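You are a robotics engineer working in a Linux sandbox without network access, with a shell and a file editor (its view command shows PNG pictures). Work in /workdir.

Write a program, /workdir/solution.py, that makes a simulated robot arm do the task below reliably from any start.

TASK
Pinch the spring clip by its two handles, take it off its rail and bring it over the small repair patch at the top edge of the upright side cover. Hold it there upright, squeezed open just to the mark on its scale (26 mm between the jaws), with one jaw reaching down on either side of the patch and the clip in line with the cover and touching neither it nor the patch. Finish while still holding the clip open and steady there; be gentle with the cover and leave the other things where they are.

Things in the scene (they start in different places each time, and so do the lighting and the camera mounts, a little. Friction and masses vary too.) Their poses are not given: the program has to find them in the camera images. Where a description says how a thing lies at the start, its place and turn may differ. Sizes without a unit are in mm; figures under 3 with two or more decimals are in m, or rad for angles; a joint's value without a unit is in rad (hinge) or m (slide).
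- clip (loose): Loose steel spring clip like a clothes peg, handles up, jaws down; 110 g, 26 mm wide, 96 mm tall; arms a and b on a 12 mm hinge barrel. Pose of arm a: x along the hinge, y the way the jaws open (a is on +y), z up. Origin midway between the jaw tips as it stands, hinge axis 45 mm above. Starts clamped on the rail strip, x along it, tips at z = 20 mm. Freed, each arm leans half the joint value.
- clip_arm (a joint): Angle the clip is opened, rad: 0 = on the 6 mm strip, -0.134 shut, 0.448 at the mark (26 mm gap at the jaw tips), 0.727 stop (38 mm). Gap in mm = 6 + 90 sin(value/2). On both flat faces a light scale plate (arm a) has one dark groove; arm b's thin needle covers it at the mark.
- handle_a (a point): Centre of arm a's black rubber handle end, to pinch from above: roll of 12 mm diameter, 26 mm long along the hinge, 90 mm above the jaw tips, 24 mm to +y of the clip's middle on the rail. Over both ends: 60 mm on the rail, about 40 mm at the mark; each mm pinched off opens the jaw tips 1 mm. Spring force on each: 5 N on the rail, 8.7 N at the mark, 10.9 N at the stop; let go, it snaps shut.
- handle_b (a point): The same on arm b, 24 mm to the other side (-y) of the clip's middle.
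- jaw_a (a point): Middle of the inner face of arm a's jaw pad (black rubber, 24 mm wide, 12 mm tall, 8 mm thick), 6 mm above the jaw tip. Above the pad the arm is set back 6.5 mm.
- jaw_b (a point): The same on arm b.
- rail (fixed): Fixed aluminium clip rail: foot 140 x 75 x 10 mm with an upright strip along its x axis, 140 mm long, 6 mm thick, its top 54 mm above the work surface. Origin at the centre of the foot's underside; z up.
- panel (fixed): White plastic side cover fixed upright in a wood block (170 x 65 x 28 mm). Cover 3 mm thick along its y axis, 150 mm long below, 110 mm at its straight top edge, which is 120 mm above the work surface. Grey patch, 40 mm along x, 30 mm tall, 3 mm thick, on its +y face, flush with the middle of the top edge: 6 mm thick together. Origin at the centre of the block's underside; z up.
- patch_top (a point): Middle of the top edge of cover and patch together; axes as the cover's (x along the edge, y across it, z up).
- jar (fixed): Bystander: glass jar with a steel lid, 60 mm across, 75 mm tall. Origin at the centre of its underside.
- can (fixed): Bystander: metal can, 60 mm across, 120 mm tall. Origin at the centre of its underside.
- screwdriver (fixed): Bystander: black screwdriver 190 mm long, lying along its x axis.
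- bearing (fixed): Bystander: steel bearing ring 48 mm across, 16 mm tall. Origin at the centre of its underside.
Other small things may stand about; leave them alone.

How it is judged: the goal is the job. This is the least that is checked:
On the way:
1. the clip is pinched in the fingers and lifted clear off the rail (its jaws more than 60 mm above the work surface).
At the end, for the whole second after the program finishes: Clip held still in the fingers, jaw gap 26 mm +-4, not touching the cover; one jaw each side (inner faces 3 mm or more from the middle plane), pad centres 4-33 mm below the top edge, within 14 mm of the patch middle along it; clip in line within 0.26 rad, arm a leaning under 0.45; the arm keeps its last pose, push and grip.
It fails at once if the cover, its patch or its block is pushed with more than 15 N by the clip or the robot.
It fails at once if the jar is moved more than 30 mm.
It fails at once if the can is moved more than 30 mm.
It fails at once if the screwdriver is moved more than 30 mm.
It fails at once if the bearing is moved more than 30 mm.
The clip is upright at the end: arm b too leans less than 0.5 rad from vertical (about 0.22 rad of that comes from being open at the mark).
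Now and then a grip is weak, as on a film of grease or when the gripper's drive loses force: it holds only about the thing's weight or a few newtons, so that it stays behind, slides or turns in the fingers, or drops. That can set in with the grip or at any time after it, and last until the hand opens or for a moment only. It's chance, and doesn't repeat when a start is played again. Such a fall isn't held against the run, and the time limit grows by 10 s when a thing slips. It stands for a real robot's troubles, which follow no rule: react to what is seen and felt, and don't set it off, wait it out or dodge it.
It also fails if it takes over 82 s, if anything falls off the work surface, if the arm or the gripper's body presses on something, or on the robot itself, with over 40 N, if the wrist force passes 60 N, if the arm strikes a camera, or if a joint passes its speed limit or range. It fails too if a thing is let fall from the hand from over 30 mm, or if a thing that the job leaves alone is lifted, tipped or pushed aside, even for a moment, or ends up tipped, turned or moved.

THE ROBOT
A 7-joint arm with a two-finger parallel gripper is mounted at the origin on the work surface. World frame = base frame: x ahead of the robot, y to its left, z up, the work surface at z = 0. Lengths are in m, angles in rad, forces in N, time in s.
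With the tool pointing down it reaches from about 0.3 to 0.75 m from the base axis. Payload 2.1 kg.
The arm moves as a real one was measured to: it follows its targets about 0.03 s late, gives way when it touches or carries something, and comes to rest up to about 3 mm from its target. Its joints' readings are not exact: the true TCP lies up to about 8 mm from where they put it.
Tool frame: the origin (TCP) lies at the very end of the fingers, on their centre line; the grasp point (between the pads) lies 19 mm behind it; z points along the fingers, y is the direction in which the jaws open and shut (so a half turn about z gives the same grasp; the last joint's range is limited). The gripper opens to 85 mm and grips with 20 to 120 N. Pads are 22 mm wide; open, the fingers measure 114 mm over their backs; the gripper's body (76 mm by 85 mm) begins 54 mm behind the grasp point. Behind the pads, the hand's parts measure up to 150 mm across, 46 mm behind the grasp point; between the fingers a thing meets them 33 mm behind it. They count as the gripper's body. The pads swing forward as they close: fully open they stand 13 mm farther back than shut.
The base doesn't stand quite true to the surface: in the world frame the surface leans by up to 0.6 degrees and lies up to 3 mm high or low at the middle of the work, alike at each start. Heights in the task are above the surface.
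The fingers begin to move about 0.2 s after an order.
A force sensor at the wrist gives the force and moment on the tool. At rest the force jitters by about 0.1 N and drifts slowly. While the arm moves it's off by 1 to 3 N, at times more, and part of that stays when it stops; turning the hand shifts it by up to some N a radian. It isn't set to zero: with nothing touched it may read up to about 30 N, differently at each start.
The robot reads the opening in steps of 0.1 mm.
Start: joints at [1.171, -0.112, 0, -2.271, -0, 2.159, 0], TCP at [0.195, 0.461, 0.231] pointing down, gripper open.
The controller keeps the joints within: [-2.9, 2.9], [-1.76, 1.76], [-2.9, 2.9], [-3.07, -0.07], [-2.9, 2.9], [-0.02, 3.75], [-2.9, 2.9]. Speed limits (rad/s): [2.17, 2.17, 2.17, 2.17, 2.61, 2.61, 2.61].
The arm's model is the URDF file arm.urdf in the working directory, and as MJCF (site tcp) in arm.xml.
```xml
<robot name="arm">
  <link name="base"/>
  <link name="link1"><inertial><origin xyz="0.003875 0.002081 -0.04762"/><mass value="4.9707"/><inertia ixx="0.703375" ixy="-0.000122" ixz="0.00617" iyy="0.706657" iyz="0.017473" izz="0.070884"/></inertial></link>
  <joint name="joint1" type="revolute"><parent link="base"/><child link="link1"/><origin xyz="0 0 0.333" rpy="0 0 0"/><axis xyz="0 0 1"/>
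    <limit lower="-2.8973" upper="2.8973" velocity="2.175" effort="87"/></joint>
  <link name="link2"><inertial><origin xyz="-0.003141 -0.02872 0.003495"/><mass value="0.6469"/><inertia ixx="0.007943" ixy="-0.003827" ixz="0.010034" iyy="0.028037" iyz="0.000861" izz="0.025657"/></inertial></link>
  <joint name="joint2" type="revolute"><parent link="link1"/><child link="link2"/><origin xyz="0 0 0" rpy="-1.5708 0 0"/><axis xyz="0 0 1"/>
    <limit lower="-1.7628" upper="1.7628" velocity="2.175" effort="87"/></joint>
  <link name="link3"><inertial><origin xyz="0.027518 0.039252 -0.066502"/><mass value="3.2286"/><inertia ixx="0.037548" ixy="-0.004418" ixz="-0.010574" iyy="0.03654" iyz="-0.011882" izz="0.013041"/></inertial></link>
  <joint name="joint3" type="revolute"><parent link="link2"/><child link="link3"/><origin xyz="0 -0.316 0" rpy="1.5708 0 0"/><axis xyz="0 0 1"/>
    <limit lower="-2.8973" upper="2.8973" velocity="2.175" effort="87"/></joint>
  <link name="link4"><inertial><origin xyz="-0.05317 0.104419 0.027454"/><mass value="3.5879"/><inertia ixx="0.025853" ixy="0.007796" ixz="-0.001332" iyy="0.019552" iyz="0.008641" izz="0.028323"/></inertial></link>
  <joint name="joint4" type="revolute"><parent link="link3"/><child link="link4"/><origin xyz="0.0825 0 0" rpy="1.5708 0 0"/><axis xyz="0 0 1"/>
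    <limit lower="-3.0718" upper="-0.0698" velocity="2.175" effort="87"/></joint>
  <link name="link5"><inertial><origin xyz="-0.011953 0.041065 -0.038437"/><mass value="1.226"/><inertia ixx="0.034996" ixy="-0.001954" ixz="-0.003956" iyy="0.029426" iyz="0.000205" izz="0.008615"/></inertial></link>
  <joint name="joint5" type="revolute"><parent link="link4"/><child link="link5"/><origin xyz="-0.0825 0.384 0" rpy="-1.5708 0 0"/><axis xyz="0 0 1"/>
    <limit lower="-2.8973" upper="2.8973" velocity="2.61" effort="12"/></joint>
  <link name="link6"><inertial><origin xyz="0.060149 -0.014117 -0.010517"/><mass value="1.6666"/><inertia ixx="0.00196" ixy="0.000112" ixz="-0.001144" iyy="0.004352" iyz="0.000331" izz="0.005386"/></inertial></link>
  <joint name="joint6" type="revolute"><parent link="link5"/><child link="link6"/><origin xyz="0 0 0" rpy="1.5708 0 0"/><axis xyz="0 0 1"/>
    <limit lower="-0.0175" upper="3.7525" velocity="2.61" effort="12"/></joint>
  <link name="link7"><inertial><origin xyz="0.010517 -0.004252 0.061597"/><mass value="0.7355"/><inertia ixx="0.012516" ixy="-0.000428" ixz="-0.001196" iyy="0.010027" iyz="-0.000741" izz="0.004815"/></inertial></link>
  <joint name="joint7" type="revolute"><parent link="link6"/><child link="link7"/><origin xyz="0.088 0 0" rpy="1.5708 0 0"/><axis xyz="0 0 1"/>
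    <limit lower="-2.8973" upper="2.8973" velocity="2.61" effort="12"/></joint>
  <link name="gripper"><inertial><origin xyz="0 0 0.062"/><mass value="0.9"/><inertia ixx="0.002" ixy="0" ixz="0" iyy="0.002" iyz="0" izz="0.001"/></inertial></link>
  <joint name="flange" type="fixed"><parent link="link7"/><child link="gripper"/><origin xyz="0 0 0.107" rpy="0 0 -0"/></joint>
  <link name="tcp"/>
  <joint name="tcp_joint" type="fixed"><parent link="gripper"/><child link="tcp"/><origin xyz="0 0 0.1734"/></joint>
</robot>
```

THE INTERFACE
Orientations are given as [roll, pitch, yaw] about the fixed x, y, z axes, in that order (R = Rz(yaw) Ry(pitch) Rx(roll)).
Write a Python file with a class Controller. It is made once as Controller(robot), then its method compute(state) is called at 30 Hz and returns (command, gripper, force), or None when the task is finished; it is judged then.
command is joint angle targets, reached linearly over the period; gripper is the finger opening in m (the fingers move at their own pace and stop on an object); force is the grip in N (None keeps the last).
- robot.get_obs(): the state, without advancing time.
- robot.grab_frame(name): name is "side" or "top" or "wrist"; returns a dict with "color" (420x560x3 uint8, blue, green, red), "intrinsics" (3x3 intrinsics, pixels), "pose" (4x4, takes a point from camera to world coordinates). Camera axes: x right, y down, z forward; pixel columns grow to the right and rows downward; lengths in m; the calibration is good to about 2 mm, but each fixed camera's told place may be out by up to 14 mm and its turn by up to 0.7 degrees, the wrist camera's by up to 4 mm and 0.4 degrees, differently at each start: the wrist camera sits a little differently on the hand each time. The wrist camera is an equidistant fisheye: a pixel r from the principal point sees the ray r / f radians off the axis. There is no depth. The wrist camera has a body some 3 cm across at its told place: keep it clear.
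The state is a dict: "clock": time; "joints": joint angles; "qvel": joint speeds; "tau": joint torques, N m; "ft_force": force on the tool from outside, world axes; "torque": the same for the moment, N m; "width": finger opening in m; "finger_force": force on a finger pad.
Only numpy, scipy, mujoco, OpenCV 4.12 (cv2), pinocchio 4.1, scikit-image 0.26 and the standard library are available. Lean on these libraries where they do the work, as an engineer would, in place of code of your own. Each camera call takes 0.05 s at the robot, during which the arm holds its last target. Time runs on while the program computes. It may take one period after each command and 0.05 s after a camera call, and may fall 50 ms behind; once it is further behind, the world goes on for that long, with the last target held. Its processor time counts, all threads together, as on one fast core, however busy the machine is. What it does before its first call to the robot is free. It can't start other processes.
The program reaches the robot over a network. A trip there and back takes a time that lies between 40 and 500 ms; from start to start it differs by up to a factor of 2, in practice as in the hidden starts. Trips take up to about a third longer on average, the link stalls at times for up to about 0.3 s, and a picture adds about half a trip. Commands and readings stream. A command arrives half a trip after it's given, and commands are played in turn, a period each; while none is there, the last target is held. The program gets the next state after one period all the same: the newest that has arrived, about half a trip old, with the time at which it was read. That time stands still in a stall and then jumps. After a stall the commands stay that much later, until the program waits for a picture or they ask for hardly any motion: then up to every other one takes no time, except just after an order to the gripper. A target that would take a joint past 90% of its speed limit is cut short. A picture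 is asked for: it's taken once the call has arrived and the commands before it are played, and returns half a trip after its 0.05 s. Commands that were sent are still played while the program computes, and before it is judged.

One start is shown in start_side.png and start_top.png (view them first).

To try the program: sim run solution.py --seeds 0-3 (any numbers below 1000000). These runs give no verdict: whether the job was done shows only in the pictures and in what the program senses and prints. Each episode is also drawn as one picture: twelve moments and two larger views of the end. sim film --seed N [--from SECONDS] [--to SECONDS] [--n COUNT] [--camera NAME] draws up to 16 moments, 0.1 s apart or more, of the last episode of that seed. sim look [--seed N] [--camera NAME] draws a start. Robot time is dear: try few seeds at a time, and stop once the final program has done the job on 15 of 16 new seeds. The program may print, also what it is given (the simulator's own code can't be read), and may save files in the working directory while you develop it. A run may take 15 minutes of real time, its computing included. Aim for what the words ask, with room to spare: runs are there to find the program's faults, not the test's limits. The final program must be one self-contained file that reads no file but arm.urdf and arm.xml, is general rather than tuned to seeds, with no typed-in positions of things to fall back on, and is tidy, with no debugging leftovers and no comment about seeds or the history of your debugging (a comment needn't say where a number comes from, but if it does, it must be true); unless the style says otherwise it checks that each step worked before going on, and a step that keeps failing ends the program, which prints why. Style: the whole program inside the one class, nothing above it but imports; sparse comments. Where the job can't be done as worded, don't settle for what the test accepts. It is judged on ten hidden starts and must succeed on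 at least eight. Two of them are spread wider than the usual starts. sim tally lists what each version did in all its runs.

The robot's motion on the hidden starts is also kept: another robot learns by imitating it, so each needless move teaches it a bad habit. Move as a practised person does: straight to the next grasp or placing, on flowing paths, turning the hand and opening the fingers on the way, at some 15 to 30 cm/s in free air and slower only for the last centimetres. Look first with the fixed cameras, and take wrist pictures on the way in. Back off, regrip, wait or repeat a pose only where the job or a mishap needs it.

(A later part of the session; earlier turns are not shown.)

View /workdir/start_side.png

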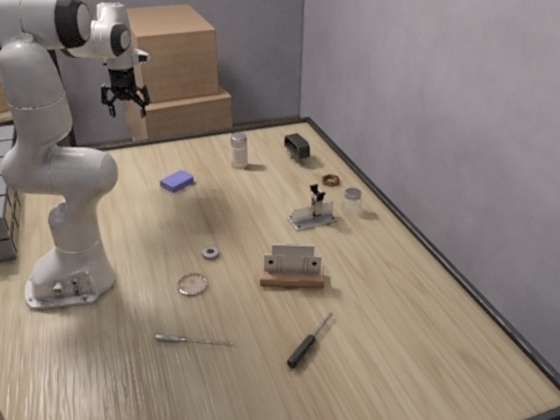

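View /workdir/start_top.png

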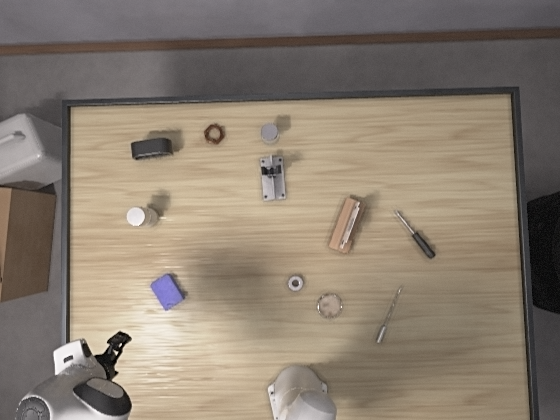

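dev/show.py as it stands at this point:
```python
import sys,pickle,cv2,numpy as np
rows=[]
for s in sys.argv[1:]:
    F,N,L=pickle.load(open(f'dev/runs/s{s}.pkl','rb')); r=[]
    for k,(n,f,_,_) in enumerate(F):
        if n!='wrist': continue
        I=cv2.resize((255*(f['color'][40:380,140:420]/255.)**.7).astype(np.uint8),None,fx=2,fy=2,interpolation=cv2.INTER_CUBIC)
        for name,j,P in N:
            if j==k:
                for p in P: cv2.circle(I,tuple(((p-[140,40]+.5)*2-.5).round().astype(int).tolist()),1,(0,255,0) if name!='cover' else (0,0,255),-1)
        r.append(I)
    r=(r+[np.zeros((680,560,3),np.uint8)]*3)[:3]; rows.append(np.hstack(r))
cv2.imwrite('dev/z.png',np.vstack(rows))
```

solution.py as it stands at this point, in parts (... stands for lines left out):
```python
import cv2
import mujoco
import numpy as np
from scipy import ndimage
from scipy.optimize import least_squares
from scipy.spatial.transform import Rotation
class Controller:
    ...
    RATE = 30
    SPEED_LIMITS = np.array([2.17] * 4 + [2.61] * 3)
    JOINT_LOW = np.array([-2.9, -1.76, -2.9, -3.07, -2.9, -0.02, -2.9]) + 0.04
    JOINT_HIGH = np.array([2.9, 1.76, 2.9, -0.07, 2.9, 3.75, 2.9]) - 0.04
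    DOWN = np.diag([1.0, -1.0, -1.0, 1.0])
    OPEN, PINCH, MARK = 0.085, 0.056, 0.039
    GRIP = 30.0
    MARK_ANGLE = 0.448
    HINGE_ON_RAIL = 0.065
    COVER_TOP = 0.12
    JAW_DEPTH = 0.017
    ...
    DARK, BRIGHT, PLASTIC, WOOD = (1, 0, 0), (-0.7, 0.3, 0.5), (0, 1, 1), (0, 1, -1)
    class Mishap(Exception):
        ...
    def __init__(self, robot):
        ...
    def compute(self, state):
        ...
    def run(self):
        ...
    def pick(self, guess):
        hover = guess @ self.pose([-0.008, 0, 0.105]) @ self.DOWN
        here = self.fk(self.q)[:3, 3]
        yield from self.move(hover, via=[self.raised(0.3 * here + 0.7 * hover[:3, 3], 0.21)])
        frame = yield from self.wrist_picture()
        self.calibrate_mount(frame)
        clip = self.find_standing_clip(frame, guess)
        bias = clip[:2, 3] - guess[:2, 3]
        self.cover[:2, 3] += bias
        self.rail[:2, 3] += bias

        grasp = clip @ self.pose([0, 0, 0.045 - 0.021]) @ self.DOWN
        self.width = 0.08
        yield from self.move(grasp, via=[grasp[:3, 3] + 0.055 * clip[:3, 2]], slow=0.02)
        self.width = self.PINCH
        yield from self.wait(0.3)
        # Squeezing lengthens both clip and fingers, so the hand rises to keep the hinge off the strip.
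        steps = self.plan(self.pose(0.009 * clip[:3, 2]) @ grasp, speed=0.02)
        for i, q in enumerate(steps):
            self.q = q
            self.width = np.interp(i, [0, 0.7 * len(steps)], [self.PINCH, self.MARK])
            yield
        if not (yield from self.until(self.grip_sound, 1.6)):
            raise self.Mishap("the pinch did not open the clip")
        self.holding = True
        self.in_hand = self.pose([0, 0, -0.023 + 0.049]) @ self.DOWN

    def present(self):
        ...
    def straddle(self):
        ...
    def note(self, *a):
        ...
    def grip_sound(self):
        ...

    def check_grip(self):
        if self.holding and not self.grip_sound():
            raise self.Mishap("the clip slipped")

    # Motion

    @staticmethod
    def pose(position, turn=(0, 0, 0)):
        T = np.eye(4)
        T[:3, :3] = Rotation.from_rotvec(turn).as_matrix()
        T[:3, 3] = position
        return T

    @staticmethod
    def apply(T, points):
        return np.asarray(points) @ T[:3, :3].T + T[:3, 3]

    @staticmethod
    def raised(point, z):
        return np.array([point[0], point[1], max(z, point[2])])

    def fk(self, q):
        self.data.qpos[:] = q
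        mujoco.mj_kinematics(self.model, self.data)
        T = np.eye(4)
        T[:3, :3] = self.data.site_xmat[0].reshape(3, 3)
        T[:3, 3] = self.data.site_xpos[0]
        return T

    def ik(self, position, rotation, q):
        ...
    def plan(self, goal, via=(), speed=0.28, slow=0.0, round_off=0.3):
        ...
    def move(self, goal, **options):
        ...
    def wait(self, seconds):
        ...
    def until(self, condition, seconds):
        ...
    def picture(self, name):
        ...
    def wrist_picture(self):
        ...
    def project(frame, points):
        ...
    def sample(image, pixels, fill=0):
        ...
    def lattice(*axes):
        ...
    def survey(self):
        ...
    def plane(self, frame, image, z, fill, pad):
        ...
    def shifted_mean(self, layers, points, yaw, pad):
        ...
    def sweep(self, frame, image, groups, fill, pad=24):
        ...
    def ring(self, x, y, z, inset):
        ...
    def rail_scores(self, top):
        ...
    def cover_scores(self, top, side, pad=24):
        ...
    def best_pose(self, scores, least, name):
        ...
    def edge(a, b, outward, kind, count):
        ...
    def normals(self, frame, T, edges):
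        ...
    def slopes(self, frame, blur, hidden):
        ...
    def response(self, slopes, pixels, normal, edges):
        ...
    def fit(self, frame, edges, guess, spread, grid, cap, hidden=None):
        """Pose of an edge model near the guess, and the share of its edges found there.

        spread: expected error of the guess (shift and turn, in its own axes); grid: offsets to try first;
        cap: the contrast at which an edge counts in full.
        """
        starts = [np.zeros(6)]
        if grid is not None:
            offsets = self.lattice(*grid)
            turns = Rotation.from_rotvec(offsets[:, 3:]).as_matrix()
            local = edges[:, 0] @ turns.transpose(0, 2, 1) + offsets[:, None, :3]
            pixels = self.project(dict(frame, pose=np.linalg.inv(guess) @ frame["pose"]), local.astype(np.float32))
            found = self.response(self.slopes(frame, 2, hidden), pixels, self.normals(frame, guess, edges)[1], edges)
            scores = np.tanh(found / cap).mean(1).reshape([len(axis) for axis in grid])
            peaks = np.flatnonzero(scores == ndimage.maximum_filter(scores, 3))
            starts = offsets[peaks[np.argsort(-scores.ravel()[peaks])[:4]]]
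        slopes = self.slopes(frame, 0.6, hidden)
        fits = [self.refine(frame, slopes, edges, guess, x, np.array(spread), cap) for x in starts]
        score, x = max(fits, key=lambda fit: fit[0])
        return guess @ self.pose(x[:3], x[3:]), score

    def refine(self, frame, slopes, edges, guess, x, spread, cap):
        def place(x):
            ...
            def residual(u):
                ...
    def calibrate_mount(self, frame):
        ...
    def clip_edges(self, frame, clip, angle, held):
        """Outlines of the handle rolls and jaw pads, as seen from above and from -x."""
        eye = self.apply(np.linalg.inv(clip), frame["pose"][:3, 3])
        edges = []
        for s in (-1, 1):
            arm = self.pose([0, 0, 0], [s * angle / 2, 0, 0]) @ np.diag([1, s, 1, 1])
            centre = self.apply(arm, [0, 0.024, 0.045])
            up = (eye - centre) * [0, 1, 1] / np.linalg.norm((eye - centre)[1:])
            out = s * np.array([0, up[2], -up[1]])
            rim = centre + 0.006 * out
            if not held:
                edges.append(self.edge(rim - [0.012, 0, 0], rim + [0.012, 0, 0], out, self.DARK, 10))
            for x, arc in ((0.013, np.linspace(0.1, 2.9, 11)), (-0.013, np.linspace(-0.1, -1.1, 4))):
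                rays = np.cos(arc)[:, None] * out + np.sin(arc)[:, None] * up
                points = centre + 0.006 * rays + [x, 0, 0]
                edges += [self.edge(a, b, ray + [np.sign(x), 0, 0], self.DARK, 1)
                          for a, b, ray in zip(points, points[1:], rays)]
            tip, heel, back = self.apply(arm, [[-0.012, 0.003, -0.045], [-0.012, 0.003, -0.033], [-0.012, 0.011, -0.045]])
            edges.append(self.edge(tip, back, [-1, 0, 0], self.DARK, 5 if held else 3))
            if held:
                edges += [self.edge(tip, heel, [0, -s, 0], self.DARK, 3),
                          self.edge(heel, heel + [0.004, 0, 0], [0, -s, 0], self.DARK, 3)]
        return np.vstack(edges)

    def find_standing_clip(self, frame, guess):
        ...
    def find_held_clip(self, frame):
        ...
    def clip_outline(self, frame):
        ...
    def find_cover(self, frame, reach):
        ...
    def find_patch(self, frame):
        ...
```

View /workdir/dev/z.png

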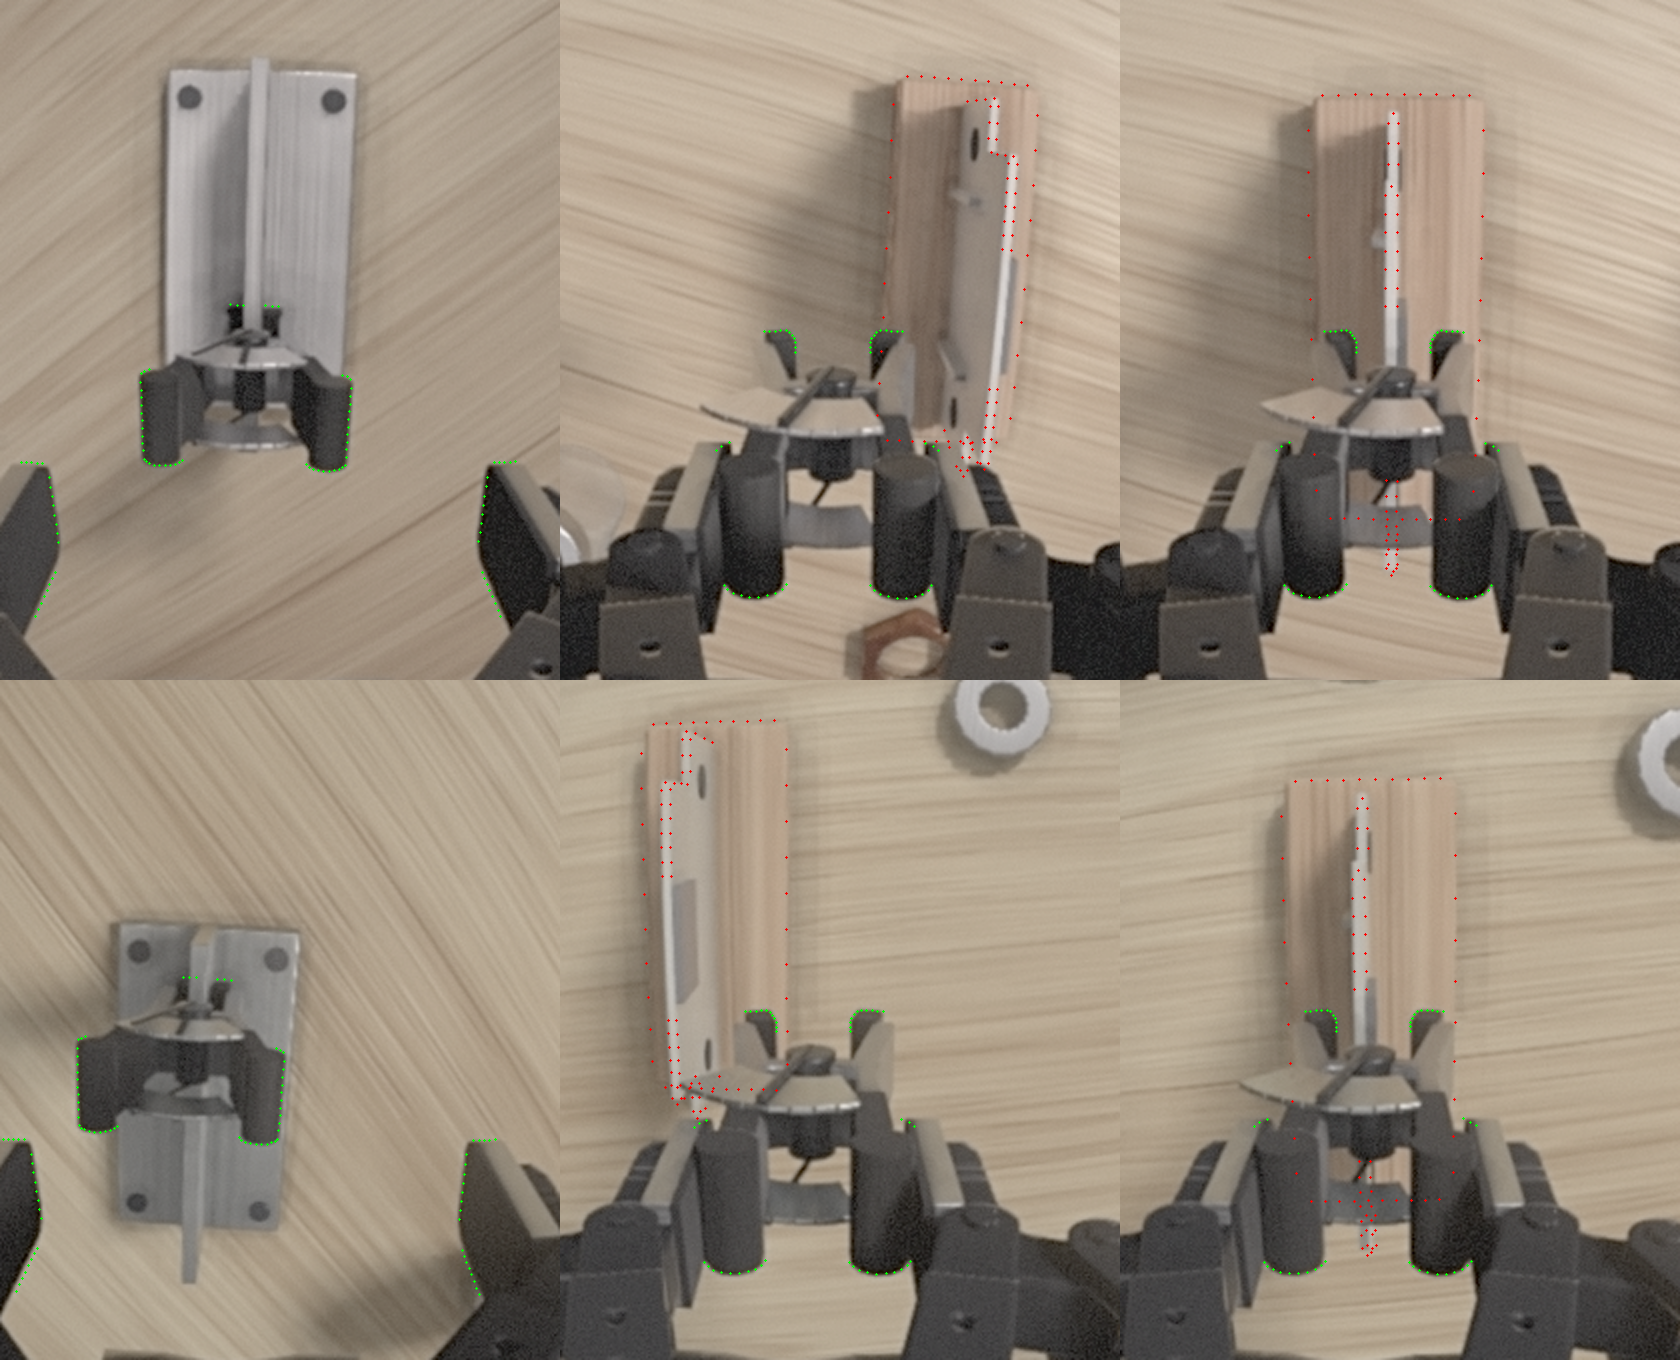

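```bash
cd /workdir; cat > dev/off.py <<'E'
import sys,pickle,cv2,numpy as np,time
sys.path.insert(0,'/workdir')
from solution import *
np.set_printoptions(precision=3,suppress=True,linewidth=170)
class R:
    def grab_frame(s,n): return s.f
    def get_obs(s): return s.st
class C(Controller):
    quiet=False
    def note(s,name,*a):
        s.last=a
        if s.quiet: return
        if len(a)==5:
            sc,f,e,T,G=a; D=np.linalg.inv(G)@T
            print('  ',name,'%.2f'%sc,(D[:3,3]*1e3).round(1),Rotation.from_matrix(D[:3,:3]).as_rotvec(),'abs',(T[:3,3]*1e3).round(1))
        else: print('  ',name,*a)
    def load(s,f,st):
        s.robot.f=f; s.robot.st=st; g=s.wrist_picture()
        try:
            while 1: next(g)
        except StopIteration as e: return e.value
E
cat > dev/t4.py <<'E'
import sys; sys.path.insert(0,'dev')
from off import *
fr,_=pickle.load(open('dev/ex2.pkl','rb')); fr1,_=pickle.load(open('dev/ex1.pkl','rb'))
c=C(R()); 
for cal in (0,1):
    print('cal',cal)
    if cal: c.calibrate_mount(c.load(fr[0],fr[0]['state']))
    for k in (0,1,2):
        f=c.load(fr[k],fr[k]['state']); c.find_standing_clip(f,c.pose([.598,-.285,.065],[0,0,-.664]))
    for k in (3,4,5):
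        f=c.load(fr[k],fr[k]['state'])
        for ang in ((.06,.07,.08) if k==3 else (.42,.435,.448)):
            G=f['tool']@c.pose([-.01,0,.03])@c.DOWN
            e=c.clip_edges(f,G,ang,k>3); sh=np.arange(-.01,.0101,.001)
            T,sc=c.fit(f,e,G,[.02,.02,.02,.1,.1,.1],[sh,sh[::2],sh[::2],[0],[0],[0]],.15); c.note('h%d %.3f'%(k,ang),sc,f,e,T,f['tool']@c.DOWN)
    c.in_hand=c.pose([-.01,0,.03])@c.DOWN
    for ff in (fr1[1],fr1[2],fr[7],fr[8],fr[9]):
        c.cover=c.pose([.604,.1877,0],[0,0,.279]); c.find_cover(c.load(ff,ff['state']),.01)
E
python dev/t4.py
```

```text
cal 0
   clip 0.90 [-1.5 -2.3  2.4] [-0.    -0.015  0.007] abs [ 595.4 -285.8   67.4]
   clip 0.90 [-2.7 -2.5  4.5] [-0.001 -0.018  0.005] abs [ 594.3 -285.3   69.5]
   clip 0.72 [-3.3 -2.4  5.4] [-0.    -0.019  0.007] abs [ 593.9 -284.8   70.4]
   h3 0.060 0.56 [-15.4  -2.4 -20.8] [-0.082  0.096 -0.02 ] abs [ 589.1 -280.9   69.5]
   h3 0.070 0.54 [-15.9  -2.5 -20.1] [-0.083  0.097 -0.021] abs [ 588.6 -280.6   70.2]
   h3 0.080 0.52 [-17.3  -2.7 -19.2] [-0.089  0.116 -0.027] abs [ 587.3 -279.9   71.1]
   h4 0.420 0.54 [ -3.6  -2.2 -40.8] [-0.028  0.008  0.013] abs [ 599.6 -287.8   57.9]
   h4 0.435 0.53 [ -5.   -2.3 -37.7] [-0.034 -0.007  0.013] abs [ 598.4 -287.    61. ]
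   h4 0.448 0.54 [ -3.7  -2.8 -40.7] [-0.025  0.008  0.01 ] abs [ 599.1 -288.2   58. ]
   h5 0.420 0.59 [ -9.1  -1.6 -31.8] [-0.055 -0.002  0.011] abs [ 595.6 -284.   206.8]
   h5 0.435 0.60 [ -9.5  -1.7 -31.1] [-0.054 -0.003  0.012] abs [ 595.2 -283.8  207.5]
   h5 0.448 0.58 [ -9.7  -1.8 -30.8] [-0.054 -0.005  0.009] abs [ 595.  -283.8  207.8]
   cover 0.71 [ 1.3 -3.9  4.6] [-0.009 -0.015 -0.001] abs [606.3 184.4   4.6]
   cover 0.60 [-0.8 -4.   5.4] [-0.006 -0.008  0.003] abs [604.4 183.7   5.4]
   cover 0.44 [1.4 0.4 2. ] [ 0.004 -0.003 -0.003] abs [605.2 188.5   2. ]
   cover 0.41 [1.  0.2 3.1] [ 0.002 -0.003 -0.002] abs [604.9 188.2   3.1]
   cover 0.38 [0.7 0.4 1.4] [ 0.002 -0.005  0.002] abs [604.6 188.3   1.4]
cal 1
   pads 0.96 [ 3.6 -1.4 -4.4] [-0.     0.001 -0.001] abs [ 607.1 -290.   193.6]
   clip 0.91 [-5.2 -3.7 -2.1] [-0.    -0.015  0.005] abs [ 591.6 -284.7   62.9]
   clip 0.90 [-6.5 -3.9  0.2] [-0.001 -0.018  0.004] abs [ 590.5 -284.1   65.2]
   clip 0.73 [-6.9 -3.8  0.9] [-0.    -0.019  0.006] abs [ 590.2 -283.8   65.9]
   h3 0.060 0.62 [-12.7  -3.3 -25.1] [-0.07  -0.053 -0.009] abs [ 590.6 -283.2   65.2]
   h3 0.070 0.54 [-19.4  -3.8 -24.5] [-0.08   0.092 -0.022] abs [ 585.1 -279.5   65.8]
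   h3 0.080 0.52 [-20.2  -4.  -23.6] [-0.087  0.098 -0.026] abs [ 584.3 -279.2   66.7]
   h4 0.420 0.65 [-11.4  -3.  -35.6] [-0.049 -0.036  0.011] abs [ 592.9 -283.6   63.1]
   h4 0.435 0.65 [-11.9  -3.2 -34.4] [-0.051 -0.042  0.009] abs [ 592.3 -283.5   64.3]
   h4 0.448 0.54 [ -6.9  -4.3 -46.2] [-0.022  0.015  0.012] abs [ 595.7 -287.4   52.5]
   h5 0.420 0.44 [-12.7   0.6 -36.3] [ 0.019 -0.003  0.046] abs [ 594.1 -280.1  202.3]
   h5 0.435 0.60 [-13.2  -3.  -35.4] [-0.054 -0.002  0.008] abs [ 591.4 -282.6  203.2]
   h5 0.448 0.69 [-11.   -3.6 -36.4] [-0.054 -0.037  0.014] abs [ 592.8 -284.4  202.3]
   cover 0.71 [-2.6 -4.1  0.4] [-0.009 -0.014 -0.003] abs [602.7 183.1   0.4]
   cover 0.60 [-4.6 -4.2  1.2] [-0.005 -0.008  0.002] abs [600.8 182.4   1.2]
   cover 0.44 [-2.4 -0.9 -0.8] [ 0.004 -0.002 -0.002] abs [601.9 186.2  -0.8]
   cover 0.43 [-2.8 -1.1  0.5] [ 0.002 -0.003 -0.003] abs [601.6 185.8   0.5]
   cover 0.40 [-3.1 -1.2 -2.5] [ 0.002 -0.005 -0.002] abs [601.4 185.7  -2.5]
```

```bash
cd /workdir; cat > dev/t5.py <<'E'
import sys; sys.path.insert(0,'dev')
from off import *
fr,_=pickle.load(open('dev/ex2.pkl','rb')); fr1,_=pickle.load(open('dev/ex1.pkl','rb'))
c=C(R()); out=[]
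def draw(f,e,T,y,x):
    I=cv2.resize((255*(f['color'][y:y+180,x:x+180]/255.)**.6).astype(np.uint8),None,fx=5,fy=5,interpolation=cv2.INTER_CUBIC)
    for p in c.project(f,c.apply(T,e[:,0])): cv2.circle(I,tuple(((p-[x,y]+.5)*5-.5).round().astype(int).tolist()),2,(0,255,0),-1)
    out.append(I)
for k,ff in enumerate((fr[0],fr[1],fr[2],fr1[5],fr1[6])):
    f=c.load(ff,ff['state']); G=c.pose([.595,-.285,.068],[0,0,-.664])
    for i in range(3):
        e=c.clip_edges(f,G,0,False); G,sc=c.fit(f,e,G,[.01,.01,.01,.05,.05,.05],None,.15)
    c.note('clip',sc,f,e,G,c.pose([.595,-.285,.068],[0,0,-.664]))
    if k==1: draw(f,e,G,120,180)
    E=[]
    for s in (-1,1):
        E+=[c.edge([-.068,s*.0375,.01],[.0,s*.0375,.01],[0,s,0],c.PLASTIC,12),c.edge([-.07,s*.006,.01],[-.07,s*.036,.01],[-1,0,0],c.PLASTIC,6),c.edge([-.068,s*.003,.054],[0,s*.003,.054],[0,s,0],(0,1,0),12)]
    E.append(c.edge([-.07,-.002,.054],[-.07,.002,.054],[-1,0,0],c.PLASTIC,3))
    E=np.vstack(E); G0=c.pose([.573,-.266,.004],[0,0,-.664]); sh=np.arange(-.008,.0081,.001)
    G,sc=c.fit(f,E,G0,[.02,.02,.02,.05,.05,.05],[sh,sh,sh[::2],[0],[0],[0]],.07); c.note('rail',sc,f,E,G,G0)
F,N,L=pickle.load(open('dev/runs/s0.pkl','rb'))
c.calibrate_mount(c.load(F[2][1],F[2][2]))
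f=c.load(F[4][1],F[4][2])
for z in (.02,.03,.04):
  G=f['tool']@c.pose([0,0,z])@c.DOWN
  for i in range(3):
    e=c.clip_edges(f,G,.44,True);sh=np.arange(-.008,.0081,.001); G,sc=c.fit(f,e,G,[.02,.02,.02,.1,.1,.1],[sh,sh,[0],[0],np.linspace(-.06,.06,7),[0]],.15)
  c.note('held',sc,f,e,G,f['tool']@c.DOWN)
draw(f,e,G,180,185)
cv2.imwrite('dev/z.png',np.hstack(out))
E
python dev/t5.py
```

View /workdir/dev/z.png

```text
   clip 0.92 [ 1.1 -0.9  0.3] [-0.012 -0.032  0.004] abs [ 595.3 -286.4   68.3]
   rail 0.96 [-5.  -2.5 -6.5] [-0.    -0.046  0.003] abs [ 567.5 -264.9   -2.5]
   clip 0.93 [-0.2 -1.3  1.8] [-0.016 -0.029 -0.002] abs [ 594.1 -285.9   69.8]
   rail 0.97 [-5.8 -2.8 -4.7] [-0.002 -0.046  0.003] abs [ 566.8 -264.6   -0.7]
   clip 0.68 [-1.  -1.1  3. ] [-0.013 -0.03  -0.002] abs [ 593.5 -285.3   71. ]
   rail 0.98 [-6.2 -2.7 -2.3] [-0.003 -0.056  0.003] abs [ 566.4 -264.3    1.7]
   clip 0.72 [ 6.5  3.9 -5.1] [ 0.031 -0.024  0.013] abs [ 602.6 -285.9   62.9]
   rail 0.98 [-1.6  1.4 -6.9] [ 0.006 -0.028  0.006] abs [ 572.6 -263.9   -2.9]
   clip 0.52 [ 6.5  3.8 -5.1] [ 0.034 -0.013  0.003] abs [ 602.5 -286.    62.9]
   rail 0.97 [-3.   1.  -5.2] [ 0.001 -0.019  0.007] abs [ 571.3 -263.4   -1.2]
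   pads 0.94 [ 3.6 -1.4 -4.3] [-0.001  0.001 -0.001] abs [ 590.4 -272.2  173.4]
   held 0.84 [ -3.3   0.6 -26.2] [ 0.011 -0.042 -0.001] abs [599.7 185.8 142. ]
   held 0.84 [ -3.3   0.6 -26.1] [ 0.011 -0.043 -0.002] abs [599.7 185.8 142.1]
   held 0.84 [ -3.4   0.6 -25.9] [ 0.01  -0.043 -0.002] abs [599.6 185.8 142.2]
```

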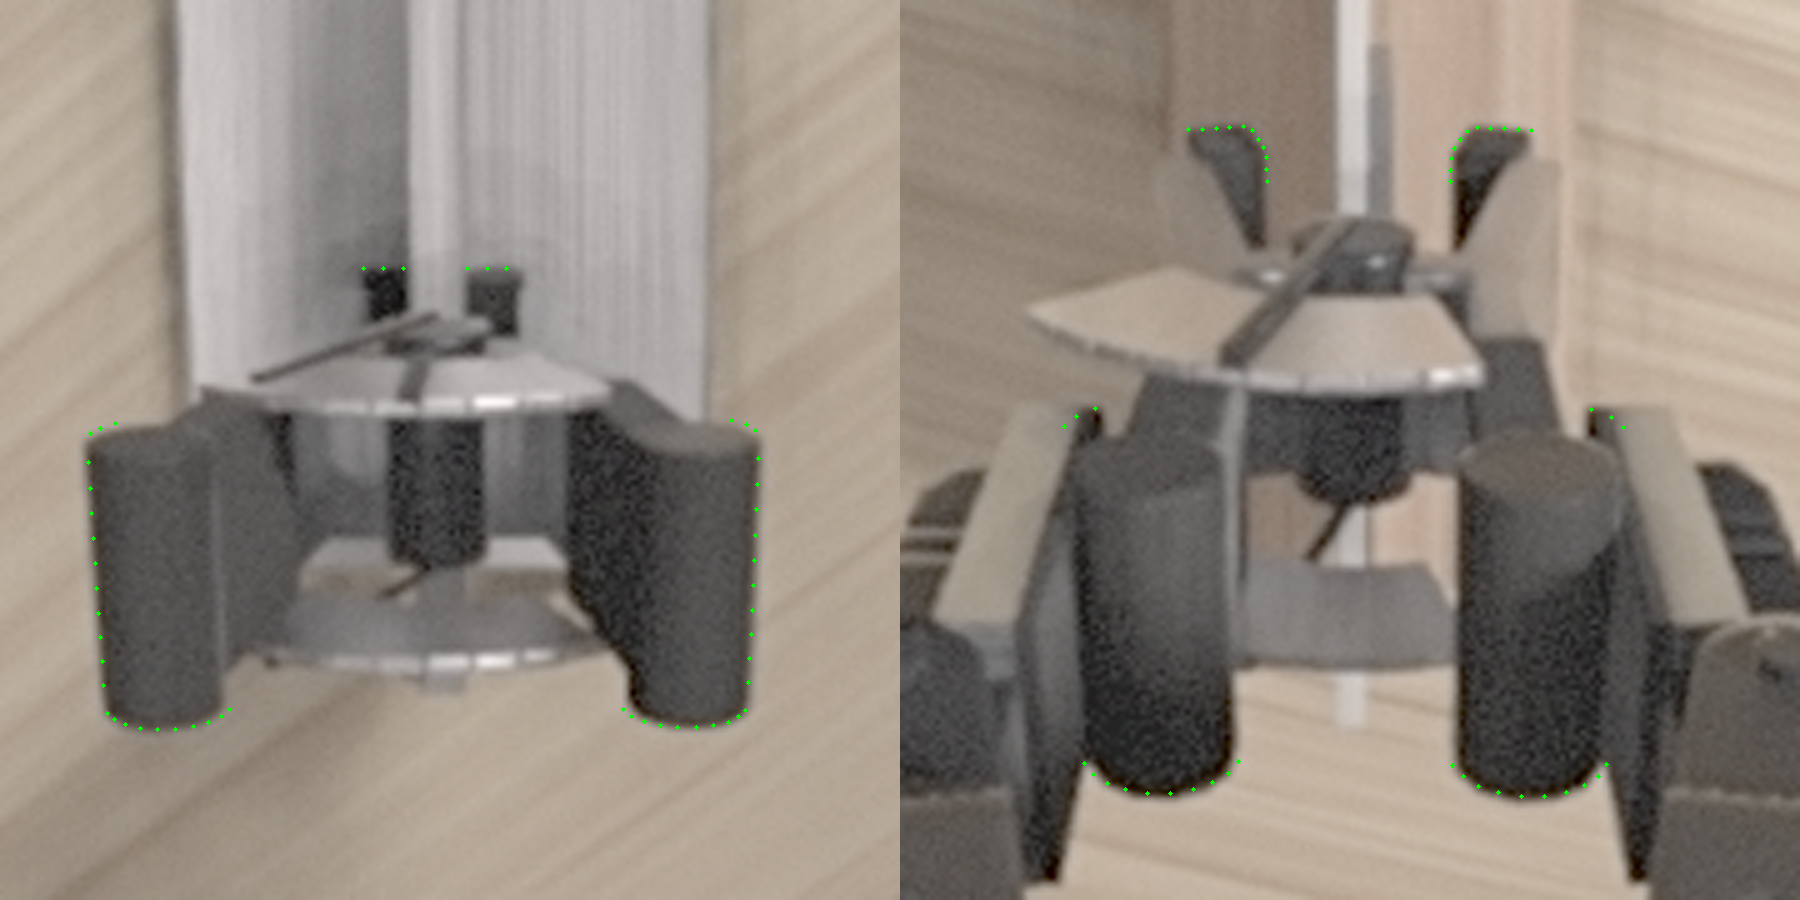

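```bash
cd /workdir; python - <<'E'
s=open('solution.py').read()
s=s.replace("""            if not held:
                edges.append(self.edge(rim - [0.012, 0, 0], rim + [0.012, 0, 0], out, self.DARK, 10))
            for x, arc in ((0.013, np.linspace(0.1, 2.9, 11)), (-0.013, np.linspace(-0.1, -1.1, 4))):
""","""            arcs = [(0.0125, np.linspace(0.1, 2.9, 11))]
            if not held:
                edges.append(self.edge(rim - [0.012, 0, 0], rim + [0.012, 0, 0], out, self.DARK, 10))
                arcs.append((-0.0125, np.linspace(-0.1, -1.1, 4)))
            for x, arc in arcs:
""")
s=s.replace("""        return np.asarray(points) @ T[:3, :3].T + T[:3, 3]
""","""        points = np.asarray(points)
        return cv2.transform(points.reshape(-1, 1, 3) * 1.0, T[:3]).reshape(points.shape)
""")
s=s.replace("""    @staticmethod
    def project(frame, points):
        T, K = frame["pose"].astype(points.dtype), frame["intrinsics"].astype(points.dtype)
        c = ((points.reshape(-1, 3) - T[:3, 3]) @ T[:3, :3]).reshape(points.shape)
        if frame["fisheye"]:
            r = np.hypot(c[..., 0], c[..., 1]) + 1e-9
            scale = np.arctan2(r, c[..., 2]) / r
        else:
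            scale = 1 / np.maximum(c[..., 2], 1e-3)
        return c[..., :2] * (scale * K[0, 0])[..., None] + K[:2, 2]
""","""    def project(self, frame, points):
        K = frame["intrinsics"].astype(points.dtype)
        camera = self.apply(np.linalg.inv(frame["pose"]), points)
        x, y, z = camera[..., 0], camera[..., 1], camera[..., 2]
        if frame["fisheye"]:
            r = np.sqrt(x * x + y * y) + 1e-9
            scale = np.arctan2(r, z) / r
        else:
            scale = 1 / np.maximum(z, 1e-3)
        return np.stack([K[0, 0] * scale * x + K[0, 2], K[1, 1] * scale * y + K[1, 2]], -1)
""")
s=s.replace("""            turns = Rotation.from_rotvec(offsets[:, 3:]).as_matrix()
            local = edges[:, 0] @ turns.transpose(0, 2, 1) + offsets[:, None, :3]
            pixels = self.project(dict(frame, pose=np.linalg.inv(guess) @ frame["pose"]), local.astype(np.float32))
""","""            turned = np.float32([self.apply(self.pose([0, 0, 0], turn), edges[:, 0]) for turn in self.lattice(*grid[3:])])
            local = (np.float32(self.lattice(*grid[:3]))[:, None, None] + turned).reshape(len(offsets), -1, 3)
            pixels = self.project(dict(frame, pose=np.linalg.inv(guess) @ frame["pose"]), local)
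""")
s=s.replace("self.pose([0, 0, -0.023 + 0.049]) @ self.DOWN","self.pose([0, 0, 0.031]) @ self.DOWN")
open('solution.py','w').write(s)
E
cat > dev/replay.py <<'E'
import sys; sys.path.insert(0,'dev')
from off import *
import cProfile,pstats
def rep(s):
    F,N,L=pickle.load(open(f'dev/runs/s{s}.pkl','rb')); print('seed',s)
    c=C(R()); it=iter(F)
    def gf(n):
        a=next(it); c.robot.st=a[2]; return a[1]
    c.robot.grab_frame=gf; c.q=F[0][3]
    def tm(n,fn):
        t=time.process_time(); r=fn(); print('      cpu',n,round(time.process_time()-t,3)); return r
    def nxt():
        g=c.wrist_picture()
        try:
            while 1: next(g)
        except StopIteration as e: return e.value
    G=tm('survey',c.survey); f=tm('pic',nxt); tm('cal',lambda:c.calibrate_mount(f)); cl=tm('clip',lambda:c.find_standing_clip(f,G))
    tm('plan',lambda:c.plan(f['tool']))
    c.cover[:2,3]+=cl[:2,3]-G[:2,3]; c.in_hand=c.pose([0,0,.031])@c.DOWN
    f=nxt(); tm('held',lambda:c.find_held_clip(f)); tm('cover',lambda:c.find_cover(f,.028))
    f=nxt(); c.find_held_clip(f); c.find_cover(f,0)
if __name__=='__main__':
    for s in sys.argv[1:]: rep(s)
E
python dev/replay.py 0 1
```

```text
seed 0
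   rail 0.64250714
   cover 1.4073951
      cpu survey 0.39
      cpu pic 0.009
   pads 0.94 [ 3.6 -1.4 -4.3] [-0.001  0.001 -0.001] abs [ 590.4 -272.2  173.4]
      cpu cal 0.207
   clip 0.93 [ 3.3 -7.9 -0.4] [-0.001 -0.014 -0.033] abs [ 591.3 -283.9   64.6]
      cpu clip 0.518
      cpu plan 0.098
   held 0.88 [-3.8  0.1  3.6] [ 0.009 -0.028 -0.   ] abs [622.2 131.7 245. ]
      cpu held 0.382
   cover 0.46 [ 8.1 10.9  3.8] [-0.002 -0.011 -0.037] abs [602.3 184.5   3.8]
      cpu cover 2.947
   held 0.92 [-0.3 -0.   0.3] [ 0.003 -0.003 -0.001] abs [600.5 186.  190.1]
   cover 0.43 [-0.5  1.5 -1.1] [ 0.001 -0.    -0.002] abs [601.4 185.8   2.7]
seed 1
   rail 0.649491
   cover 1.3574431
      cpu survey 0.46
      cpu pic 0.005
   pads 0.93 [ 3.1  2.8 -3.4] [-0.001  0.001 -0.001] abs [541.  182.  172.5]
      cpu cal 0.123
   clip 0.89 [ -0.4 -22.8  -1.5] [-0.001 -0.008 -0.069] abs [560.3 174.7  63.5]
      cpu clip 0.639
      cpu plan 0.038
   held 0.94 [-3.4  0.1  3.3] [-0.008 -0.032 -0.001] abs [459.2 -84.8 245.2]
      cpu held 0.176
   cover 0.44 [-9.4 -2.7  3.9] [ 0.01  -0.012 -0.011] abs [ 433.6 -130.4    3.9]
      cpu cover 0.716
   held 0.87 [-0.2  0.1  0.3] [ 0.001 -0.002  0.001] abs [ 432.4 -130.5  190.4]
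   cover 0.39 [ 0.2 -1.3 -1.7] [ 0.   -0.    0.01] abs [ 433.7 -131.7    2.1]
```

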